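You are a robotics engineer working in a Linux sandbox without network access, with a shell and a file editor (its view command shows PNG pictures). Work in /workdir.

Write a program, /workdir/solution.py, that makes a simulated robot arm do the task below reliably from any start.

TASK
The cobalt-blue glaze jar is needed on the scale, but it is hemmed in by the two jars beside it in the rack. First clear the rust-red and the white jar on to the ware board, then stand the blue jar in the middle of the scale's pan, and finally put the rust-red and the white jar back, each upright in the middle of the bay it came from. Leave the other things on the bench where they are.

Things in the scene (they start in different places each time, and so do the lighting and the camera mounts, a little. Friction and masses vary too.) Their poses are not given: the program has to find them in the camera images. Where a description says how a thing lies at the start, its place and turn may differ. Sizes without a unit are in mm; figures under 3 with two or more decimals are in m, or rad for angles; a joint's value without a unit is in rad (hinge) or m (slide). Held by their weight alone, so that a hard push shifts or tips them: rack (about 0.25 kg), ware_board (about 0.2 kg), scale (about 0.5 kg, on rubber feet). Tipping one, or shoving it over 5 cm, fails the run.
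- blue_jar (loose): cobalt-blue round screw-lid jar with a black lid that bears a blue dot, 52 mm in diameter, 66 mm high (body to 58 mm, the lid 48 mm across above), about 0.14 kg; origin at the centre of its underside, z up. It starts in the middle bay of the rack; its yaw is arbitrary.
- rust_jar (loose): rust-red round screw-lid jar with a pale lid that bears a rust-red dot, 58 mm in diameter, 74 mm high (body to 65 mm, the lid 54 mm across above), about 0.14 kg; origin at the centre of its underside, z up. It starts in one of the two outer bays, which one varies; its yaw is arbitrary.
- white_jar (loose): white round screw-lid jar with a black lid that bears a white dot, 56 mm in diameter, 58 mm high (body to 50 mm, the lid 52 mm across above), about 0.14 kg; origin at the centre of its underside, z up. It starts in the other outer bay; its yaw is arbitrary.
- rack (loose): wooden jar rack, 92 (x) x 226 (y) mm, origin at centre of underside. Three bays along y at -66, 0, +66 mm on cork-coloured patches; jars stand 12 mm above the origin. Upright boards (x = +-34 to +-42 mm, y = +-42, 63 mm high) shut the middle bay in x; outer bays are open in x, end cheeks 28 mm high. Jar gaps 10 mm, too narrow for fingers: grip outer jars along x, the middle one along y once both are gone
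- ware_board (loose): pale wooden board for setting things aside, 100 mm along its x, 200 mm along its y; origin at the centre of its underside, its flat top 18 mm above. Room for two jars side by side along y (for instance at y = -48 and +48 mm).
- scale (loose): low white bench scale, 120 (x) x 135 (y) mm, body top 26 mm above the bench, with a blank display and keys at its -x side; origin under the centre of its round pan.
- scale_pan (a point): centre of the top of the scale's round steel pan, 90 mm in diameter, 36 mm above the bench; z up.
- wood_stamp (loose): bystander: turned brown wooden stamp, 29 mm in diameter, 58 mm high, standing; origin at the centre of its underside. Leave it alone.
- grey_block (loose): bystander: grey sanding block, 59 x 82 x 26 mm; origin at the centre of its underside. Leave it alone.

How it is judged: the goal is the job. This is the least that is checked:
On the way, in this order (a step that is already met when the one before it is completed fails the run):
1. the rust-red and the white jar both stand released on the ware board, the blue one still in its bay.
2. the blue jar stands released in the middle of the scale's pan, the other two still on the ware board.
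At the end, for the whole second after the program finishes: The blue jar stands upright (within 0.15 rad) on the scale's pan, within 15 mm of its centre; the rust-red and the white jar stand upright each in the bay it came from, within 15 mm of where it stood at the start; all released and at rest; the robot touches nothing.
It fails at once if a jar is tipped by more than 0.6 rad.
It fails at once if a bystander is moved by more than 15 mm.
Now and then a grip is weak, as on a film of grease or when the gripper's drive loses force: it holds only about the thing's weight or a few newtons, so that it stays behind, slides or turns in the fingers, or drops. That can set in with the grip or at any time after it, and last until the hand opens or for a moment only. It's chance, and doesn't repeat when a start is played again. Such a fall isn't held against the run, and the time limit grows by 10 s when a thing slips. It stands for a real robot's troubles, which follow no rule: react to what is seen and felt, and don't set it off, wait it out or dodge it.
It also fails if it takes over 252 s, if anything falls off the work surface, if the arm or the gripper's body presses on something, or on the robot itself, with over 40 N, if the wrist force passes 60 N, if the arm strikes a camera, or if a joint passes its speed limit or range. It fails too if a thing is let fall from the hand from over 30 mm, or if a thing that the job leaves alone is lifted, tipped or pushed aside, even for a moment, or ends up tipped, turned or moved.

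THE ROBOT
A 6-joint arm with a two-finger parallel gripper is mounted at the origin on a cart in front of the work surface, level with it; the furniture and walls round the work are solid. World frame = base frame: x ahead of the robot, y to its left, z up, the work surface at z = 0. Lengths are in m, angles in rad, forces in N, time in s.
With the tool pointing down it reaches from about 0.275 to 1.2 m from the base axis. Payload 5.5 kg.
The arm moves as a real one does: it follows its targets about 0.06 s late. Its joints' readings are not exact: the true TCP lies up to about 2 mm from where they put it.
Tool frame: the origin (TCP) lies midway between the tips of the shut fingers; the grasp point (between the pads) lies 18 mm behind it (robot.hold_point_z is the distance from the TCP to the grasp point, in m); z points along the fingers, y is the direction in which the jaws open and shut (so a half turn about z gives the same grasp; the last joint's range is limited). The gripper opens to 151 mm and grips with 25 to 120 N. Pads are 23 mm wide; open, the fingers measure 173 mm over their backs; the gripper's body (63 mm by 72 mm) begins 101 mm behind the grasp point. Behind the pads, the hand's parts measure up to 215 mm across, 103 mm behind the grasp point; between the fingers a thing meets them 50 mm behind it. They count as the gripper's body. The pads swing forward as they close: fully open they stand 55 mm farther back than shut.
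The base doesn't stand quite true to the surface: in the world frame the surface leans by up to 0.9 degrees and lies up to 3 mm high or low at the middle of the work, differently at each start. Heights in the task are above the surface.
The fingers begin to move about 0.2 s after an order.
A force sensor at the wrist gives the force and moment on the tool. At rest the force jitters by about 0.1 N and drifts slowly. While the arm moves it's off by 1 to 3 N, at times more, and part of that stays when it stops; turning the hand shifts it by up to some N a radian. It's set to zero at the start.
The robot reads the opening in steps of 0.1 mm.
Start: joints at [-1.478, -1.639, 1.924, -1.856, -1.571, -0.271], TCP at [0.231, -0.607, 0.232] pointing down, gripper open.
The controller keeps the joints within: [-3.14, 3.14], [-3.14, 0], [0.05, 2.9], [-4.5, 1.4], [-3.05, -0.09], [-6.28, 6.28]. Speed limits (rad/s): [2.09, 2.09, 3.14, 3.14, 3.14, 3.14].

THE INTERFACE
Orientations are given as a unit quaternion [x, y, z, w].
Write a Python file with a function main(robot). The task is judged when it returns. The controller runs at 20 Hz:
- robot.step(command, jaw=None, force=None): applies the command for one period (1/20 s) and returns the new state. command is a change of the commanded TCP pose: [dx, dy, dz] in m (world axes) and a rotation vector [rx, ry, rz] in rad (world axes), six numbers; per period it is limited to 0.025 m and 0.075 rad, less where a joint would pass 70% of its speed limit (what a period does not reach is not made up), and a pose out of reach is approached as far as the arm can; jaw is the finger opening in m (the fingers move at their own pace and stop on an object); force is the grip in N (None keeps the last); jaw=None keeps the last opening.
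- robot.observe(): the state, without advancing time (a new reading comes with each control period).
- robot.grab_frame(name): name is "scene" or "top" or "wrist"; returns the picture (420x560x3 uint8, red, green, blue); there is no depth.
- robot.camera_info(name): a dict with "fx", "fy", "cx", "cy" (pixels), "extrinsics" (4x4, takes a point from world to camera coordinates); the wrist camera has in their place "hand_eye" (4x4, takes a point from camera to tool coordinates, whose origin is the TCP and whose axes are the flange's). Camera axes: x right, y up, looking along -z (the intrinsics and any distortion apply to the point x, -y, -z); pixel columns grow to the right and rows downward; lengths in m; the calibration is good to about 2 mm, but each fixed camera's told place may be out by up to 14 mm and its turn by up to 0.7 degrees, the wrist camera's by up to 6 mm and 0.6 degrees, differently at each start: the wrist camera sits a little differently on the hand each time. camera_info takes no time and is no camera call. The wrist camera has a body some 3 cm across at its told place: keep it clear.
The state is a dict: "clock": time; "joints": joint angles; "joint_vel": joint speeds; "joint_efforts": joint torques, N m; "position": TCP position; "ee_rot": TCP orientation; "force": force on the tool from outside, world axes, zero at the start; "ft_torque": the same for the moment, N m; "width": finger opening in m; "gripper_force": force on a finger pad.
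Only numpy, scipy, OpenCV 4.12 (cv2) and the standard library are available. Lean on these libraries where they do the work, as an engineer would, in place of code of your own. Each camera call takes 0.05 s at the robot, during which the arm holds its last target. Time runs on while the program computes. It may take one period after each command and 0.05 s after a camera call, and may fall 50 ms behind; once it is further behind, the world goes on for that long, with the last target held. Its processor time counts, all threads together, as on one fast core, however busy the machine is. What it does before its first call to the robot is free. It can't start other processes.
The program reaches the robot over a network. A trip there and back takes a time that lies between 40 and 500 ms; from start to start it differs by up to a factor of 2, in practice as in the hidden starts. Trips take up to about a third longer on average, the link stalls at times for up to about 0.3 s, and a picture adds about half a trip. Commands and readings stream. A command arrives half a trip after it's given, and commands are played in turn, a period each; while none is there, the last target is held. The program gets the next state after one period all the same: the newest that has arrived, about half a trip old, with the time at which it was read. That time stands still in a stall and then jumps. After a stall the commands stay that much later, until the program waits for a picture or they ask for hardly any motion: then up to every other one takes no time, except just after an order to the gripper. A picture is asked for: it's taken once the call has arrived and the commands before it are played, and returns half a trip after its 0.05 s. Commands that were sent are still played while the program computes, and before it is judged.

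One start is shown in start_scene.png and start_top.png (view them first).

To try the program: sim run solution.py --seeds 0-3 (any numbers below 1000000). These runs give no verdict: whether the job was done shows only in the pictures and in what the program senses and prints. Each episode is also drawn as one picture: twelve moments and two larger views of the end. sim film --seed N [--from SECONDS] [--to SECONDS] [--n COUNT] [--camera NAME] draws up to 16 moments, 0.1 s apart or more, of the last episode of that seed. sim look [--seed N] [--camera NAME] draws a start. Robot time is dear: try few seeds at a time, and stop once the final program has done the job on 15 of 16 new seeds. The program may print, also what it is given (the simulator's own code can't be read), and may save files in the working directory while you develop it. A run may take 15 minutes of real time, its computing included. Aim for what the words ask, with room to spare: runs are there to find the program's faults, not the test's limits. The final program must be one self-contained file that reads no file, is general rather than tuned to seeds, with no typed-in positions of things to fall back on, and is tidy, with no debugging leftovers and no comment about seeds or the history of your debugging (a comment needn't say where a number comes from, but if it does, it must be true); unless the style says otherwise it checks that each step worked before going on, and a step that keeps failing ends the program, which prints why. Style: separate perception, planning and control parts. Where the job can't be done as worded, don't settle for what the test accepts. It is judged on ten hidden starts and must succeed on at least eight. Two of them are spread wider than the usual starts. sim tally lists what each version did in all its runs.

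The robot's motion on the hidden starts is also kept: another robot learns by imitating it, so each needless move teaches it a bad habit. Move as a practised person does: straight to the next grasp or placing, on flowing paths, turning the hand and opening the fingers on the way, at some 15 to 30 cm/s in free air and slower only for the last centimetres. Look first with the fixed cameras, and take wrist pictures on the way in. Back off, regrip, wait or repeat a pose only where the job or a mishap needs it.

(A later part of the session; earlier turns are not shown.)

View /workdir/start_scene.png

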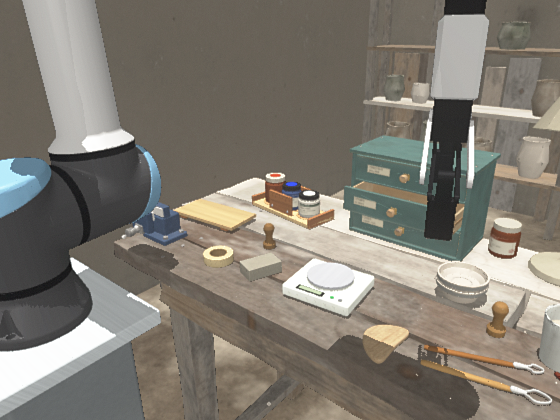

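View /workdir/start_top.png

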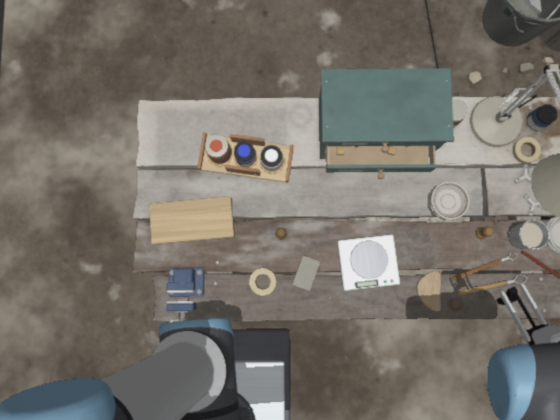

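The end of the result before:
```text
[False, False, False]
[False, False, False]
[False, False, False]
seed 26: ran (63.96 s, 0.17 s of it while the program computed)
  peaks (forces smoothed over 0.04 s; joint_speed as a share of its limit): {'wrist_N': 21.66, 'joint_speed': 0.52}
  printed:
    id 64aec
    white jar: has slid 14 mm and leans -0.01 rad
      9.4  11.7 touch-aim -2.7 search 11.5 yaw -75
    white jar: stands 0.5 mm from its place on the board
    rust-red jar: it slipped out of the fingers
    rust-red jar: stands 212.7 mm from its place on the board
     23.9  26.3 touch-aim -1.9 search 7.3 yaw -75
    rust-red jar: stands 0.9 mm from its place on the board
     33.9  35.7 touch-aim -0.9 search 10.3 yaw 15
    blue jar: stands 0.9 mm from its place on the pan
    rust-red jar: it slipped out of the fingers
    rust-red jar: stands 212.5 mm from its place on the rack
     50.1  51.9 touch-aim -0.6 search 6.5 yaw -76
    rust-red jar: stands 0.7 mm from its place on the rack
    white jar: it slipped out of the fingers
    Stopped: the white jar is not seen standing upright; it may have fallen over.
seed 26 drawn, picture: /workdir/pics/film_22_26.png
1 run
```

```bash
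cd /workdir; python3 -c "
exec(open('dev/ld.py').read())
_,L,P=load('64aec'); mont([p[1] for p in P[-4:]],2); t=P[-4][2]['clock']; show(L,t+.5,t+2)"
```

View /workdir/m.png

```text
56.81 [ 7.7 -2.8  5.6  0. ] [0.4681 0.0603 0.0326] 0.0535 [-0.1  0.  -2.6] 26.5
56.88 [10.  -3.6  4.4  0. ] [0.4679 0.0604 0.036 ] 0.0535 [ 0.4  0.6 -3.4] 26.5
56.92 [12.  -4.4  3.2 -0. ] [0.4678 0.0604 0.0406] 0.0535 [-0.5 -0.1 -1.8] 26.4
56.94 [12.7 -4.6  2.   0. ] [0.4679 0.0604 0.0424] 0.0535 [ 0.5 -0.1 -2.2] 26.5
56.96 [12.8 -4.6  1.   0. ] [0.4679 0.0604 0.0443] 0.0535 [-0.5 -0.4 -4.2] 26.5
57.01 [12.8 -4.7  0.3  0. ] [0.4678 0.0604 0.0511] 0.0535 [-0.9  0.1 -3.7] 26.5
57.10 [12.8 -4.6 -0.3  0. ] [0.4681 0.0603 0.068 ] 0.0535 [-1.3 -0.3 -0.8] 26.4
57.13 [12.8 -4.6 -1.1  0. ] [0.4687 0.0601 0.0743] 0.0535 [-1.6 -0.2  0. ] 26.4
57.18 [12.6 -4.6 -2.1  0. ] [0.4707 0.0595 0.0821] 0.0535 [-2.   0.7 -2.3] 26.5
57.23 [11.8 -4.3 -3.4  0. ] [0.4743 0.0582 0.089 ] 0.0556 [-2.6  0.1 -0.6] 0.0
57.28 [ 9.8 -3.6 -4.6  0. ] [0.4805 0.056  0.0955] 0.0565 [-1.8  1.5 -0.5] 0.1
57.37 [ 7.4 -2.7 -5.7  0. ] [0.4943 0.0509 0.1036] 0.0565 [ 1.8 -1.2  2.5] 0.0
57.41 [ 5.1 -1.9 -6.7  0. ] [0.5006 0.0487 0.1056] 0.0565 [-3.7  1.2 -1. ] 0.0
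57.46 [ 2.8 -1.  -6.8  0. ] [0.5114 0.0447 0.1079] 0.0565 [-1.4 -0.1  0.4] 0.0
57.49 [ 1.  -0.4 -5.7  0. ] [0.5198 0.0417 0.1092] 0.0539 [-0.1  0.3  0.7] 0.0
57.54 [ 0.2 -0.1 -4.1  0. ] [0.5327 0.037  0.1104] 0.0462 [ 0.8 -0.6  0. ] 0.0
57.62 [ 0.1 -0.1  0.   0. ] [0.552  0.0299 0.1106] 0.0364 [ 1.  -0.1 -0.6] 0.0
57.67 [ 0.1 -0.   0.   0. ] [0.5648 0.0253 0.1099] 0.036 [-0.6 -0.1  0.9] 0.0
57.72 [ 0.1 -0.   0.   0. ] [0.5775 0.0207 0.1084] 0.036 [ 1.  -0.6  0.2] 0.0
57.75 [ 0. -0.  0.  0.] [0.5858 0.0176 0.1068] 0.036 [ 0.4 -1.1  1. ] 0.0
57.80 [-0.   0.   1.3  0. ] [0.5974 0.0134 0.1033] 0.036 [ 0.9 -1.2  1.3] 0.0
57.88 [-0.2  0.1  2.2  0. ] [0.6107 0.0085 0.096 ] 0.036 [ 6.  -0.6 -2.1] 0.0
57.92 [-0.7  0.3  4.3  0. ] [0.6156 0.0067 0.0911] 0.036 [-0.3  1.   1.2] 0.0
57.94 [-1.8  0.6  5.8  0. ] [0.6172 0.0062 0.0891] 0.036 [1.2 0.3 1.1] 0.0
57.99 [-3.2  1.2  7.  -0. ] [0.6206 0.0049 0.0826] 0.036 [ 1.7 -0.2 -0. ] 0.0
58.07 [-4.9  1.8  8.   0. ] [0.6224 0.0042 0.0737] 0.036 [ 0.2 -0.6 -1.4] 0.0
58.12 [-6.4  2.4  8.4  0. ] [0.6223 0.0042 0.0701] 0.036 [-0.1  0.5 -2.6] 0.0
58.17 [-6.1  2.2  7.1  0. ] [0.6223 0.0042 0.0692] 0.036 [-0.5  0.4 -0.7] 0.0
58.23 [-5.   1.8  5.8  0. ] [0.6227 0.0042 0.0695] 0.036 [-0.6  0.5  0.1] 0.0
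58.27 [-3.9  1.4  4.5  0. ] [0.6229 0.0041 0.0697] 0.036 [-0.1  0.2  0.1] 0.0
```

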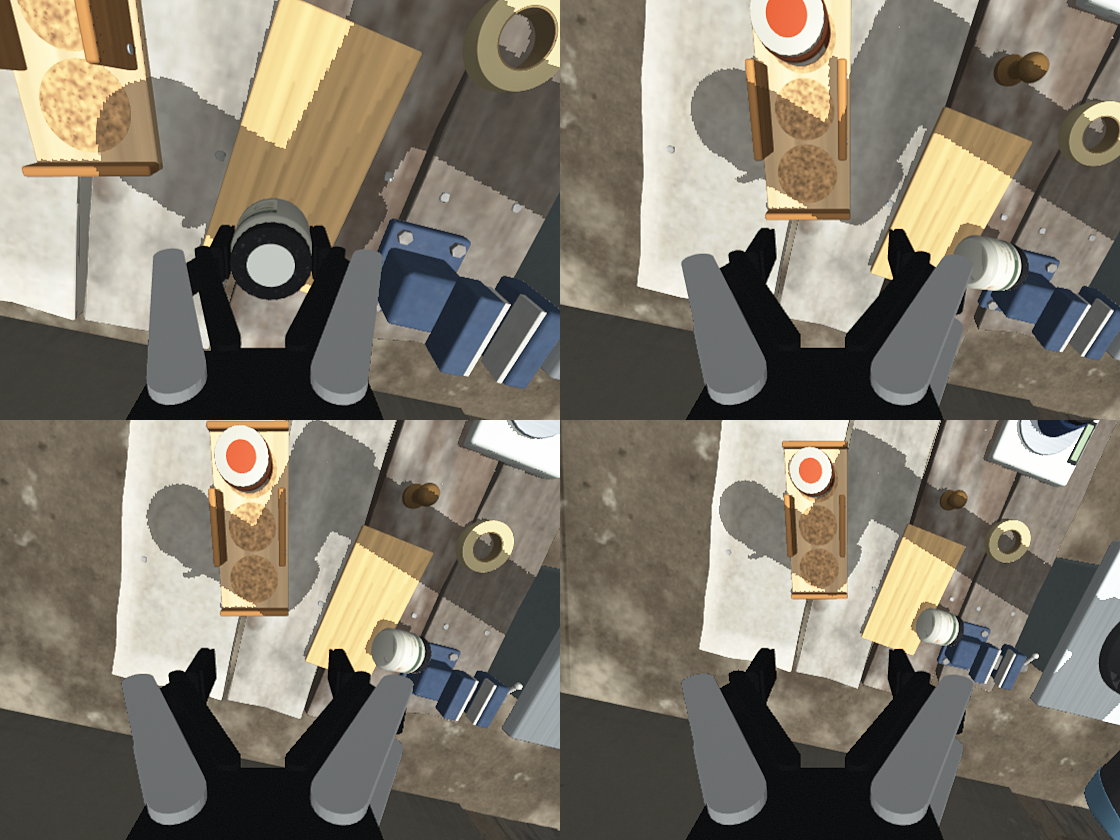

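```bash
cd /workdir; sim run solution.py --seeds 1000-1007
```

```text
seed 1000: ran (48.05 s, 0.4 s of it while the program computed)
  peaks (forces smoothed over 0.04 s; joint_speed as a share of its limit): {'wrist_N': 20.95, 'joint_speed': 0.55}
  printed:
    rust-red jar: stands 1.2 mm from its place on the board
    white jar: stands 0.3 mm from its place on the board
    blue jar: has slid 4 mm and leans -0.05 rad
    blue jar: stands 1.8 mm from its place on the pan
    rust-red jar: stands 0.7 mm from its place on the rack
    white jar: stands 0.0 mm from its place on the rack
    Done.
seed 1001: ran (48.28 s, 0.23 s of it while the program computed)
  peaks (forces smoothed over 0.04 s; joint_speed as a share of its limit): {'wrist_N': 17.89, 'joint_speed': 0.32}
  printed:
    white jar: stands 0.4 mm from its place on the board
    rust-red jar: stands 0.8 mm from its place on the board
    blue jar: stands 2.4 mm from its place on the pan
    white jar: stands 0.5 mm from its place on the rack
    rust-red jar: stands 0.5 mm from its place on the rack
    Done.
seed 1002: ran (45.75 s, 0.23 s of it while the program computed)
  peaks (forces smoothed over 0.04 s; joint_speed as a share of its limit): {'wrist_N': 20.98, 'joint_speed': 0.51}
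  printed:
    white jar: stands 0.2 mm from its place on the board
    rust-red jar: stands 0.4 mm from its place on the board
    blue jar: stands 0.4 mm from its place on the pan
    rust-red jar: stands 0.8 mm from its place on the rack
    white jar: stands 0.5 mm from its place on the rack
    Done.
seed 1003: ran (46.72 s, 0.23 s of it while the program computed)
  peaks (forces smoothed over 0.04 s; joint_speed as a share of its limit): {'wrist_N': 15.7, 'joint_speed': 0.54}
  printed:
    rust-red jar: stands 0.6 mm from its place on the board
    white jar: stands 0.2 mm from its place on the board
    blue jar: stands 2.6 mm from its place on the pan
    rust-red jar: stands 0.3 mm from its place on the rack
    white jar: stands 0.5 mm from its place on the rack
    Done.
seed 1004: ran (44.58 s, 0.1 s of it while the program computed)
  peaks (forces smoothed over 0.04 s; joint_speed as a share of its limit): {'wrist_N': 17.35, 'joint_speed': 0.52}
  printed:
    white jar: stands 0.7 mm from its place on the board
    rust-red jar: stands 0.5 mm from its place on the board
    blue jar: stands 0.2 mm from its place on the pan
    white jar: stands 1.4 mm from its place on the rack
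    rust-red jar: stands 0.9 mm from its place on the rack
    Done.
seed 1005: ran (42.34 s, 0.16 s of it while the program computed)
  peaks (forces smoothed over 0.04 s; joint_speed as a share of its limit): {'wrist_N': 21.17, 'joint_speed': 0.54}
  printed:
    white jar: stands 0.1 mm from its place on the board
    rust-red jar: stands 0.8 mm from its place on the board
    blue jar: has slid 4 mm and leans 0.00 rad
    blue jar: stands 2.3 mm from its place on the pan
    rust-red jar: stands 0.7 mm from its place on the rack
    white jar: stands 0.1 mm from its place on the rack
    Done.
seed 1006: ran (50.48 s, 0.22 s of it while the program computed)
  peaks (forces smoothed over 0.04 s; joint_speed as a share of its limit): {'wrist_N': 15.62, 'joint_speed': 0.56}
  printed:
    rust-red jar: stands 0.4 mm from its place on the board
    white jar: stands 0.6 mm from its place on the board
    blue jar: stands 0.9 mm from its place on the pan
    rust-red jar: stands 1.0 mm from its place on the rack
    white jar: stands 0.7 mm from its place on the rack
    Done.
seed 1007: ran (43.91 s, 0.15 s of it while the program computed)
  peaks (forces smoothed over 0.04 s; joint_speed as a share of its limit): {'wrist_N': 20.05, 'joint_speed': 0.35}
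  printed:
    rust-red jar: stands 1.3 mm from its place on the board
    white jar: stands 0.9 mm from its place on the board
    blue jar: stands 1.0 mm from its place on the pan
    white jar: stands 0.8 mm from its place on the rack
    rust-red jar: stands 0.7 mm from its place on the rack
    Done.
seed 1000 drawn, picture: /workdir/pics/film_30_1000.png
seed 1001 drawn, picture: /workdir/pics/film_30_1001.png
seed 1002 drawn, picture: /workdir/pics/film_30_1002.png
seed 1003 drawn, picture: /workdir/pics/film_30_1003.png
seed 1004 drawn, picture: /workdir/pics/film_30_1004.png
seed 1005 drawn, picture: /workdir/pics/film_30_1005.png
seed 1006 drawn, picture: /workdir/pics/film_30_1006.png
seed 1007 drawn, picture: /workdir/pics/film_30_1007.png
8 run
```

```bash
cd /workdir; sim run solution.py --seeds 1008-1015; python3 -c "
import cv2,glob,numpy as np
for n,a in (('m.png',1000),('m2.png',1008)):
    I=[cv2.resize(cv2.imread(glob.glob(f'pics/film_*_{s}.png')[0])[675:],(1000,375),interpolation=cv2.INTER_AREA) for s in range(a,a+8)]
    cv2.imwrite(n,np.vstack([np.hstack(I[k:k+2]) for k in range(0,8,2)]))"; sim tally
```

View /workdir/m.png

View /workdir/m2.png

```text
seed 1008: ran (52.24 s, 0.28 s of it while the program computed)
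  peaks (forces smoothed over 0.04 s; joint_speed as a share of its limit): {'wrist_N': 23.42, 'joint_speed': 0.5}
  printed:
    white jar: stands 0.4 mm from its place on the board
    rust-red jar: stands 0.1 mm from its place on the board
    blue jar: has slid 2 mm and leans -0.03 rad
    blue jar: stands 0.8 mm from its place on the pan
    white jar: stands 0.5 mm from its place on the rack
    rust-red jar: stands 0.4 mm from its place on the rack
    Done.
seed 1009: ran (48.94 s, 0.21 s of it while the program computed)
  peaks (forces smoothed over 0.04 s; joint_speed as a share of its limit): {'wrist_N': 20.92, 'joint_speed': 0.5}
  printed:
    white jar: stands 0.8 mm from its place on the board
    rust-red jar: stands 0.5 mm from its place on the board
    blue jar: stands 0.7 mm from its place on the pan
    rust-red jar: stands 0.9 mm from its place on the rack
    white jar: stands 0.8 mm from its place on the rack
    Done.
seed 1010: ran (44.67 s, 0.15 s of it while the program computed)
  peaks (forces smoothed over 0.04 s; joint_speed as a share of its limit): {'wrist_N': 18.63, 'joint_speed': 0.53}
  printed:
    white jar: stands 0.3 mm from its place on the board
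    rust-red jar: stands 0.7 mm from its place on the board
    blue jar: stands 0.6 mm from its place on the pan
    rust-red jar: stands 0.4 mm from its place on the rack
    white jar: stands 0.9 mm from its place on the rack
    Done.
seed 1011: ran (46.65 s, 0.23 s of it while the program computed)
  peaks (forces smoothed over 0.04 s; joint_speed as a share of its limit): {'wrist_N': 18.29, 'joint_speed': 0.39}
  printed:
    rust-red jar: stands 0.7 mm from its place on the board
    white jar: stands 0.5 mm from its place on the board
    blue jar: stands 0.2 mm from its place on the pan
    white jar: stands 0.3 mm from its place on the rack
    rust-red jar: stands 0.3 mm from its place on the rack
    Done.
seed 1012: ran (50.27 s, 0.2 s of it while the program computed)
  peaks (forces smoothed over 0.04 s; joint_speed as a share of its limit): {'wrist_N': 19.64, 'joint_speed': 0.49}
  printed:
    white jar: stands 2.2 mm from its place on the board
    rust-red jar: stands 0.9 mm from its place on the board
    blue jar: stands 0.6 mm from its place on the pan
    white jar: stands 1.0 mm from its place on the rack
    rust-red jar: stands 0.9 mm from its place on the rack
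    Done.
seed 1013: ran (50.09 s, 0.25 s of it while the program computed)
  peaks (forces smoothed over 0.04 s; joint_speed as a share of its limit): {'wrist_N': 17.09, 'joint_speed': 0.55}
  printed:
    rust-red jar: stands 0.5 mm from its place on the board
    white jar: stands 0.1 mm from its place on the board
    blue jar: it slipped out of the fingers
    blue jar: stands 258.2 mm from its place on the pan
    blue jar: stands 0.7 mm from its place on the pan
    white jar: stands 0.3 mm from its place on the rack
    rust-red jar: stands 1.5 mm from its place on the rack
    Done.
seed 1014: ran (48.47 s, 0.14 s of it while the program computed)
  peaks (forces smoothed over 0.04 s; joint_speed as a share of its limit): {'wrist_N': 20.52, 'joint_speed': 0.45}
  printed:
    white jar: stands 0.5 mm from its place on the board
    rust-red jar: stands 0.9 mm from its place on the board
    blue jar: it slipped out of the fingers
    blue jar: stands 219.6 mm from its place on the pan
    blue jar: stands 0.6 mm from its place on the pan
    rust-red jar: stands 0.7 mm from its place on the rack
    white jar: stands 0.6 mm from its place on the rack
    Done.
seed 1015: ran (49.82 s, 0.21 s of it while the program computed)
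  peaks (forces smoothed over 0.04 s; joint_speed as a share of its limit): {'wrist_N': 23.44, 'joint_speed': 0.31}
  printed:
    white jar: stands 0.2 mm from its place on the board
    rust-red jar: stands 0.2 mm from its place on the board
    blue jar: stands 1.1 mm from its place on the pan
    white jar: stands 0.8 mm from its place on the rack
    rust-red jar: stands 0.5 mm from its place on the rack
    Done.
seed 1008 drawn, picture: /workdir/pics/film_38_1008.png
seed 1009 drawn, picture: /workdir/pics/film_38_1009.png
seed 1010 drawn, picture: /workdir/pics/film_38_1010.png
seed 1011 drawn, picture: /workdir/pics/film_38_1011.png
seed 1012 drawn, picture: /workdir/pics/film_38_1012.png
seed 1013 drawn, picture: /workdir/pics/film_38_1013.png
seed 1014 drawn, picture: /workdir/pics/film_38_1014.png
seed 1015 drawn, picture: /workdir/pics/film_38_1015.png
8 run
version 1, probe.py: 1 runs, on seeds 1; peak wrist force 4 N, highest fall 0 mm, largest shift of a thing to be left alone 0 mm
version 2, probe2.py: 1 runs, on seeds 1; peak wrist force 50 N, highest fall 0 mm, largest shift of a thing to be left alone 4 mm
version 3, probe2.py: 2 runs, on seeds 4-5; peak wrist force 6 N, highest fall 0 mm, largest shift of a thing to be left alone 3 mm
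version 4, logged.py: 2 runs, on seeds 1-2; peak wrist force 36 N, highest fall 0 mm, largest shift of a thing to be left alone 2 mm
version 5, logged.py: 4 runs, on seeds 2-5; peak wrist force 32 N, highest fall 0 mm, largest shift of a thing to be left alone 3 mm
version 6, logged.py: 8 runs, on seeds 14-21; peak wrist force 23 N, highest fall 0 mm, largest shift of a thing to be left alone 2 mm
version 7, logged.py: 3 runs, on seeds 22-24; peak wrist force 17 N, highest fall 90 mm, largest shift of a thing to be left alone 421 mm
version 8, logged.py: 1 runs, on seeds 26; peak wrist force 22 N, highest fall 37 mm, largest shift of a thing to be left alone 248 mm
version 9, solution.py as it stands: 16 runs, on seeds 1000-1015; peak wrist force 23 N, highest fall 0 mm, largest shift of a thing to be left alone 3 mm
```

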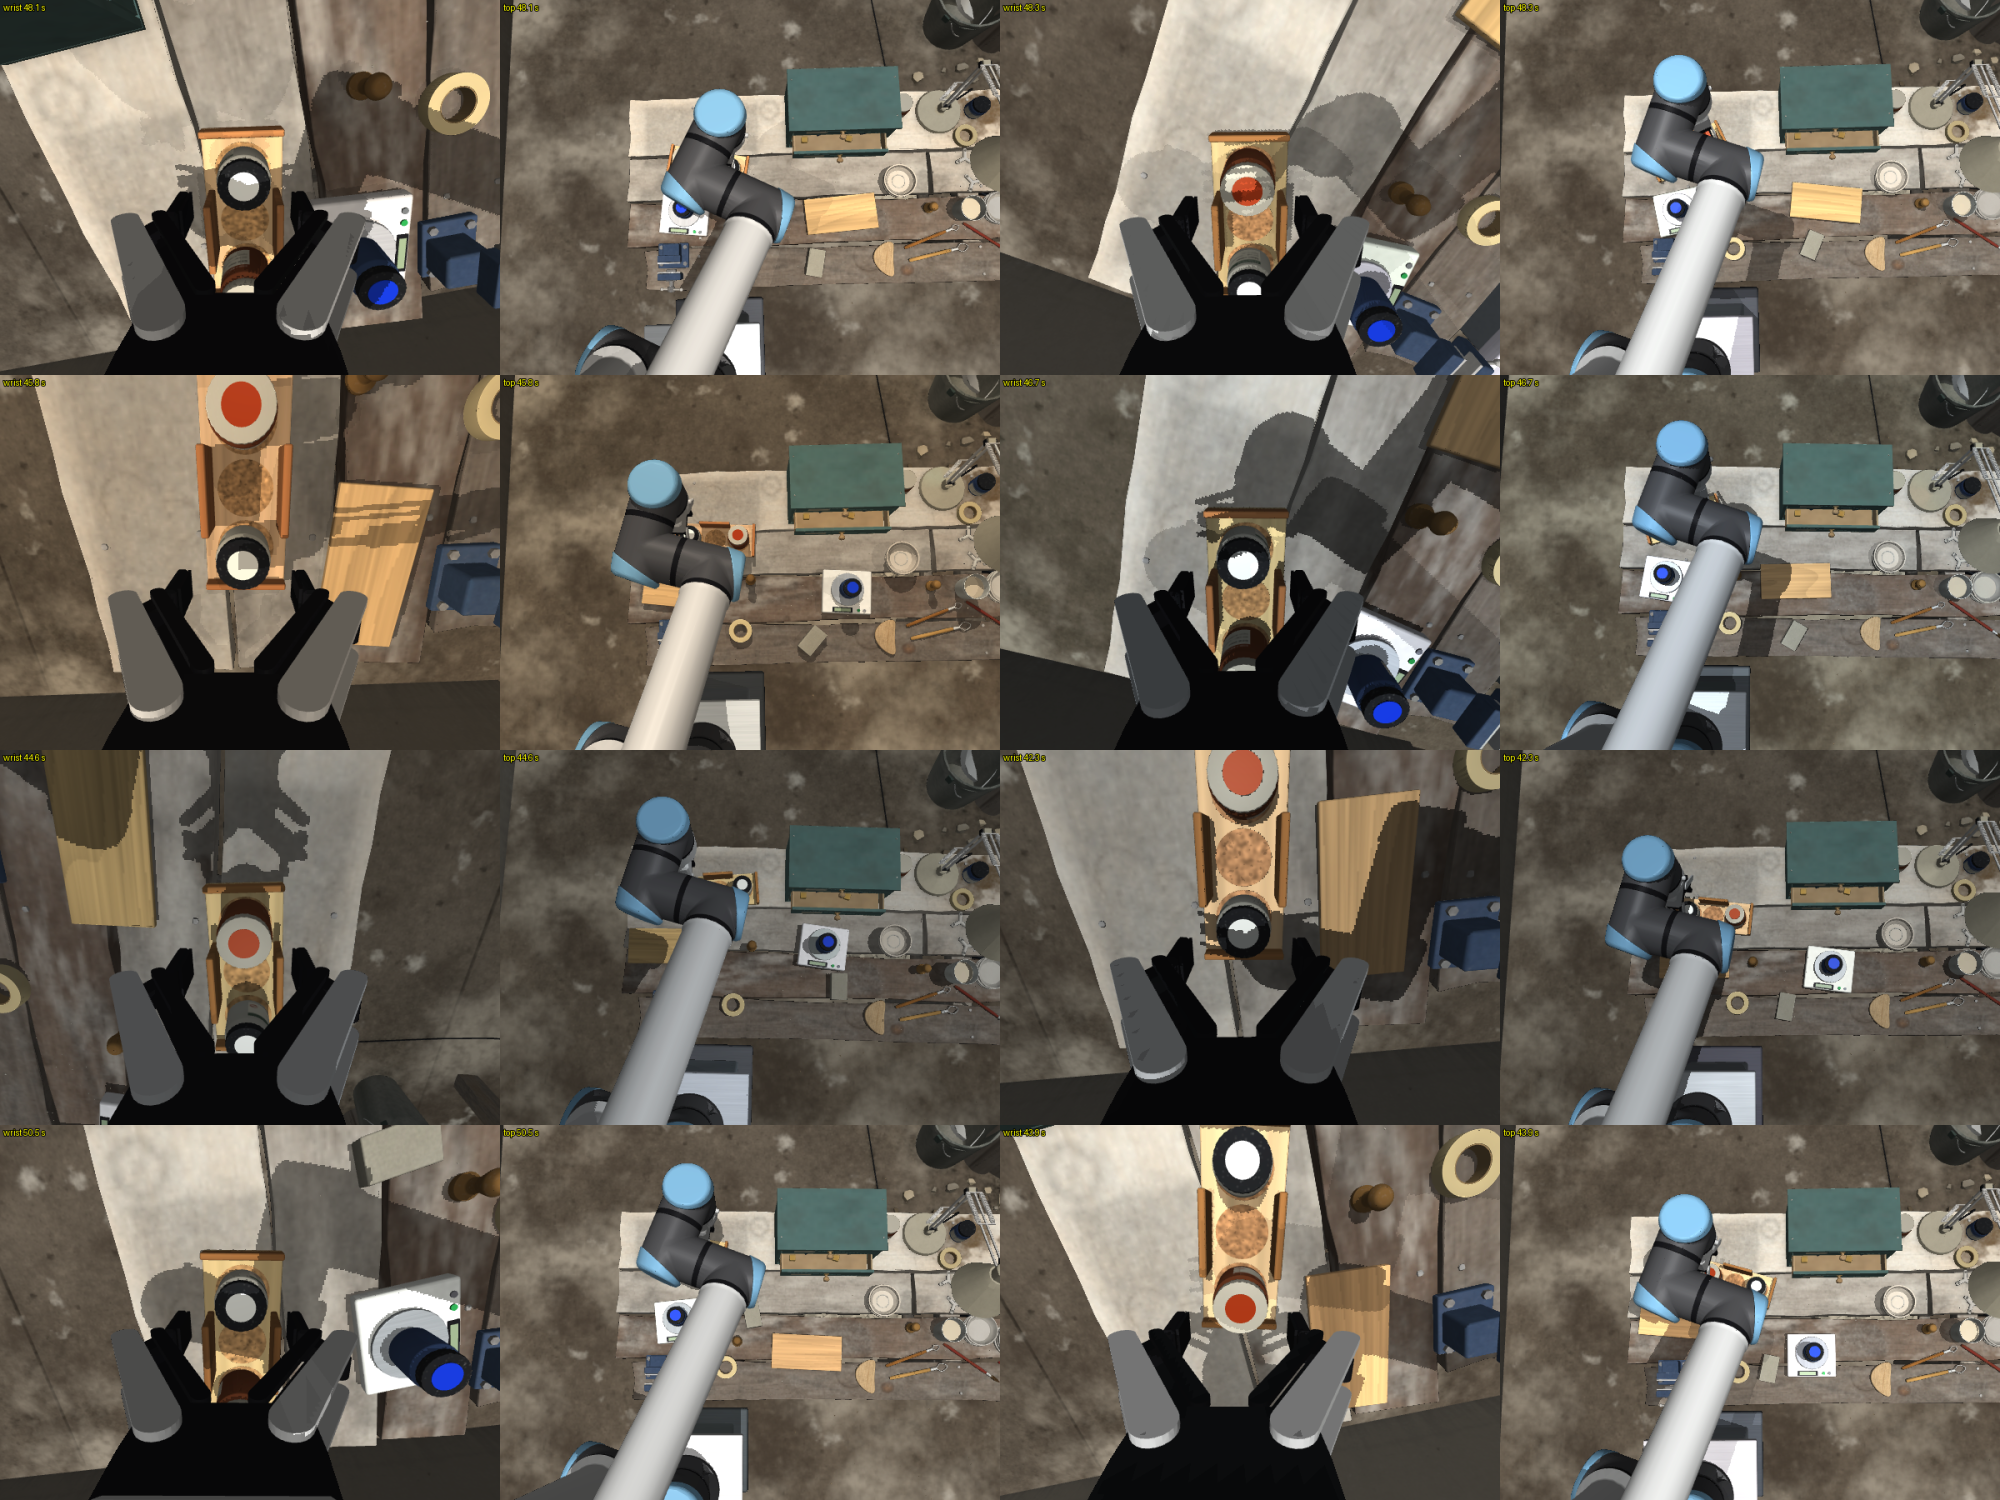

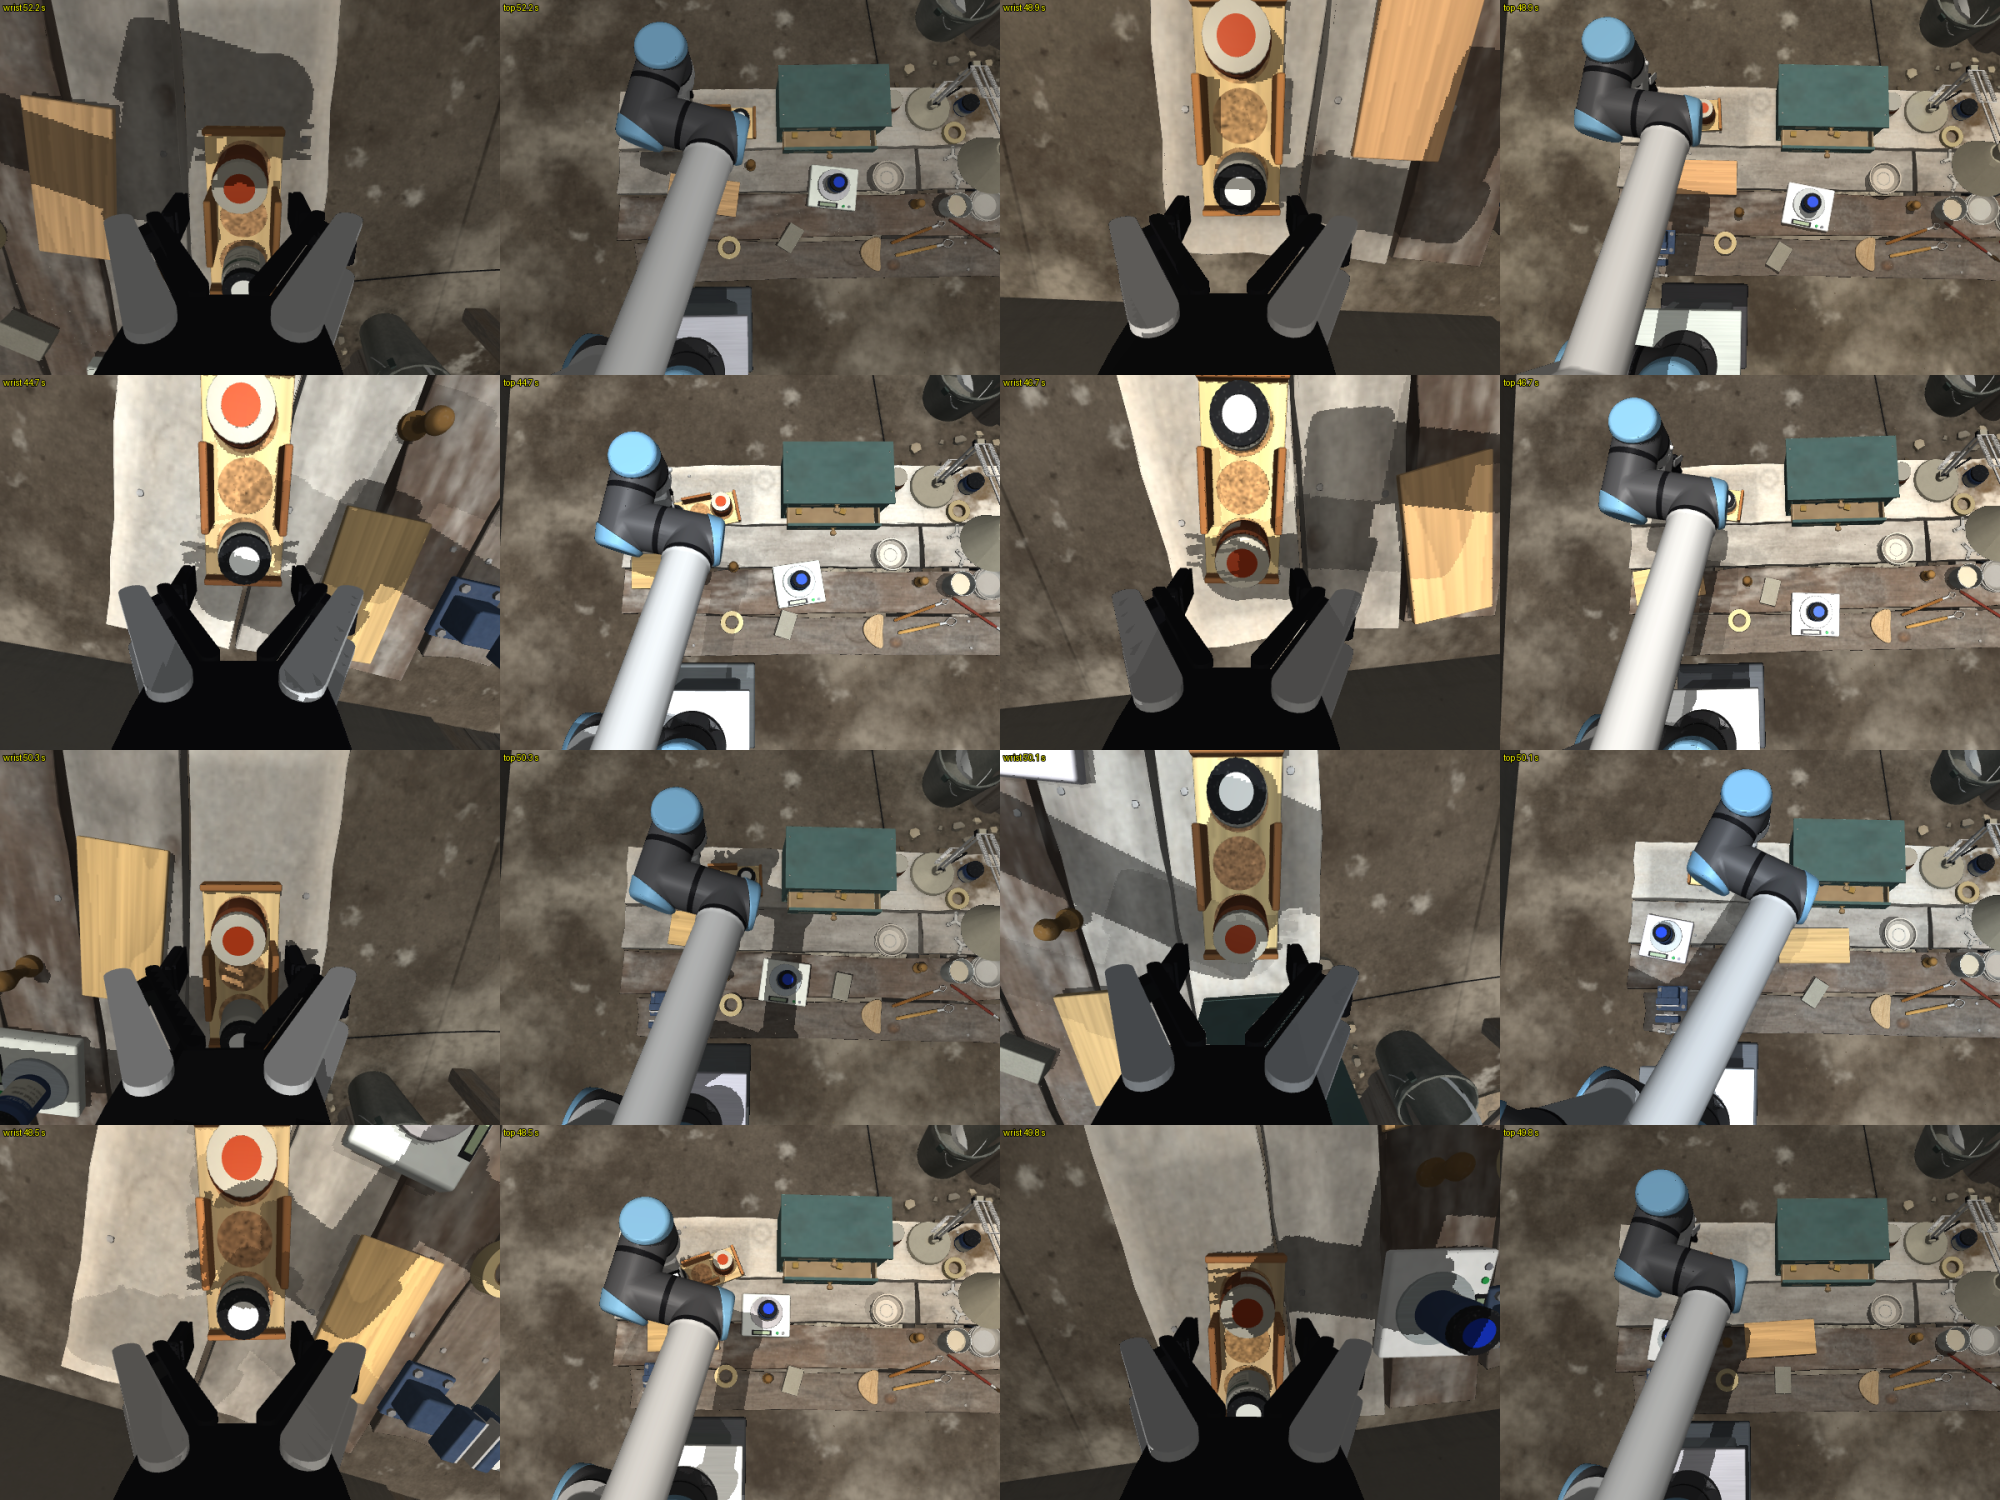

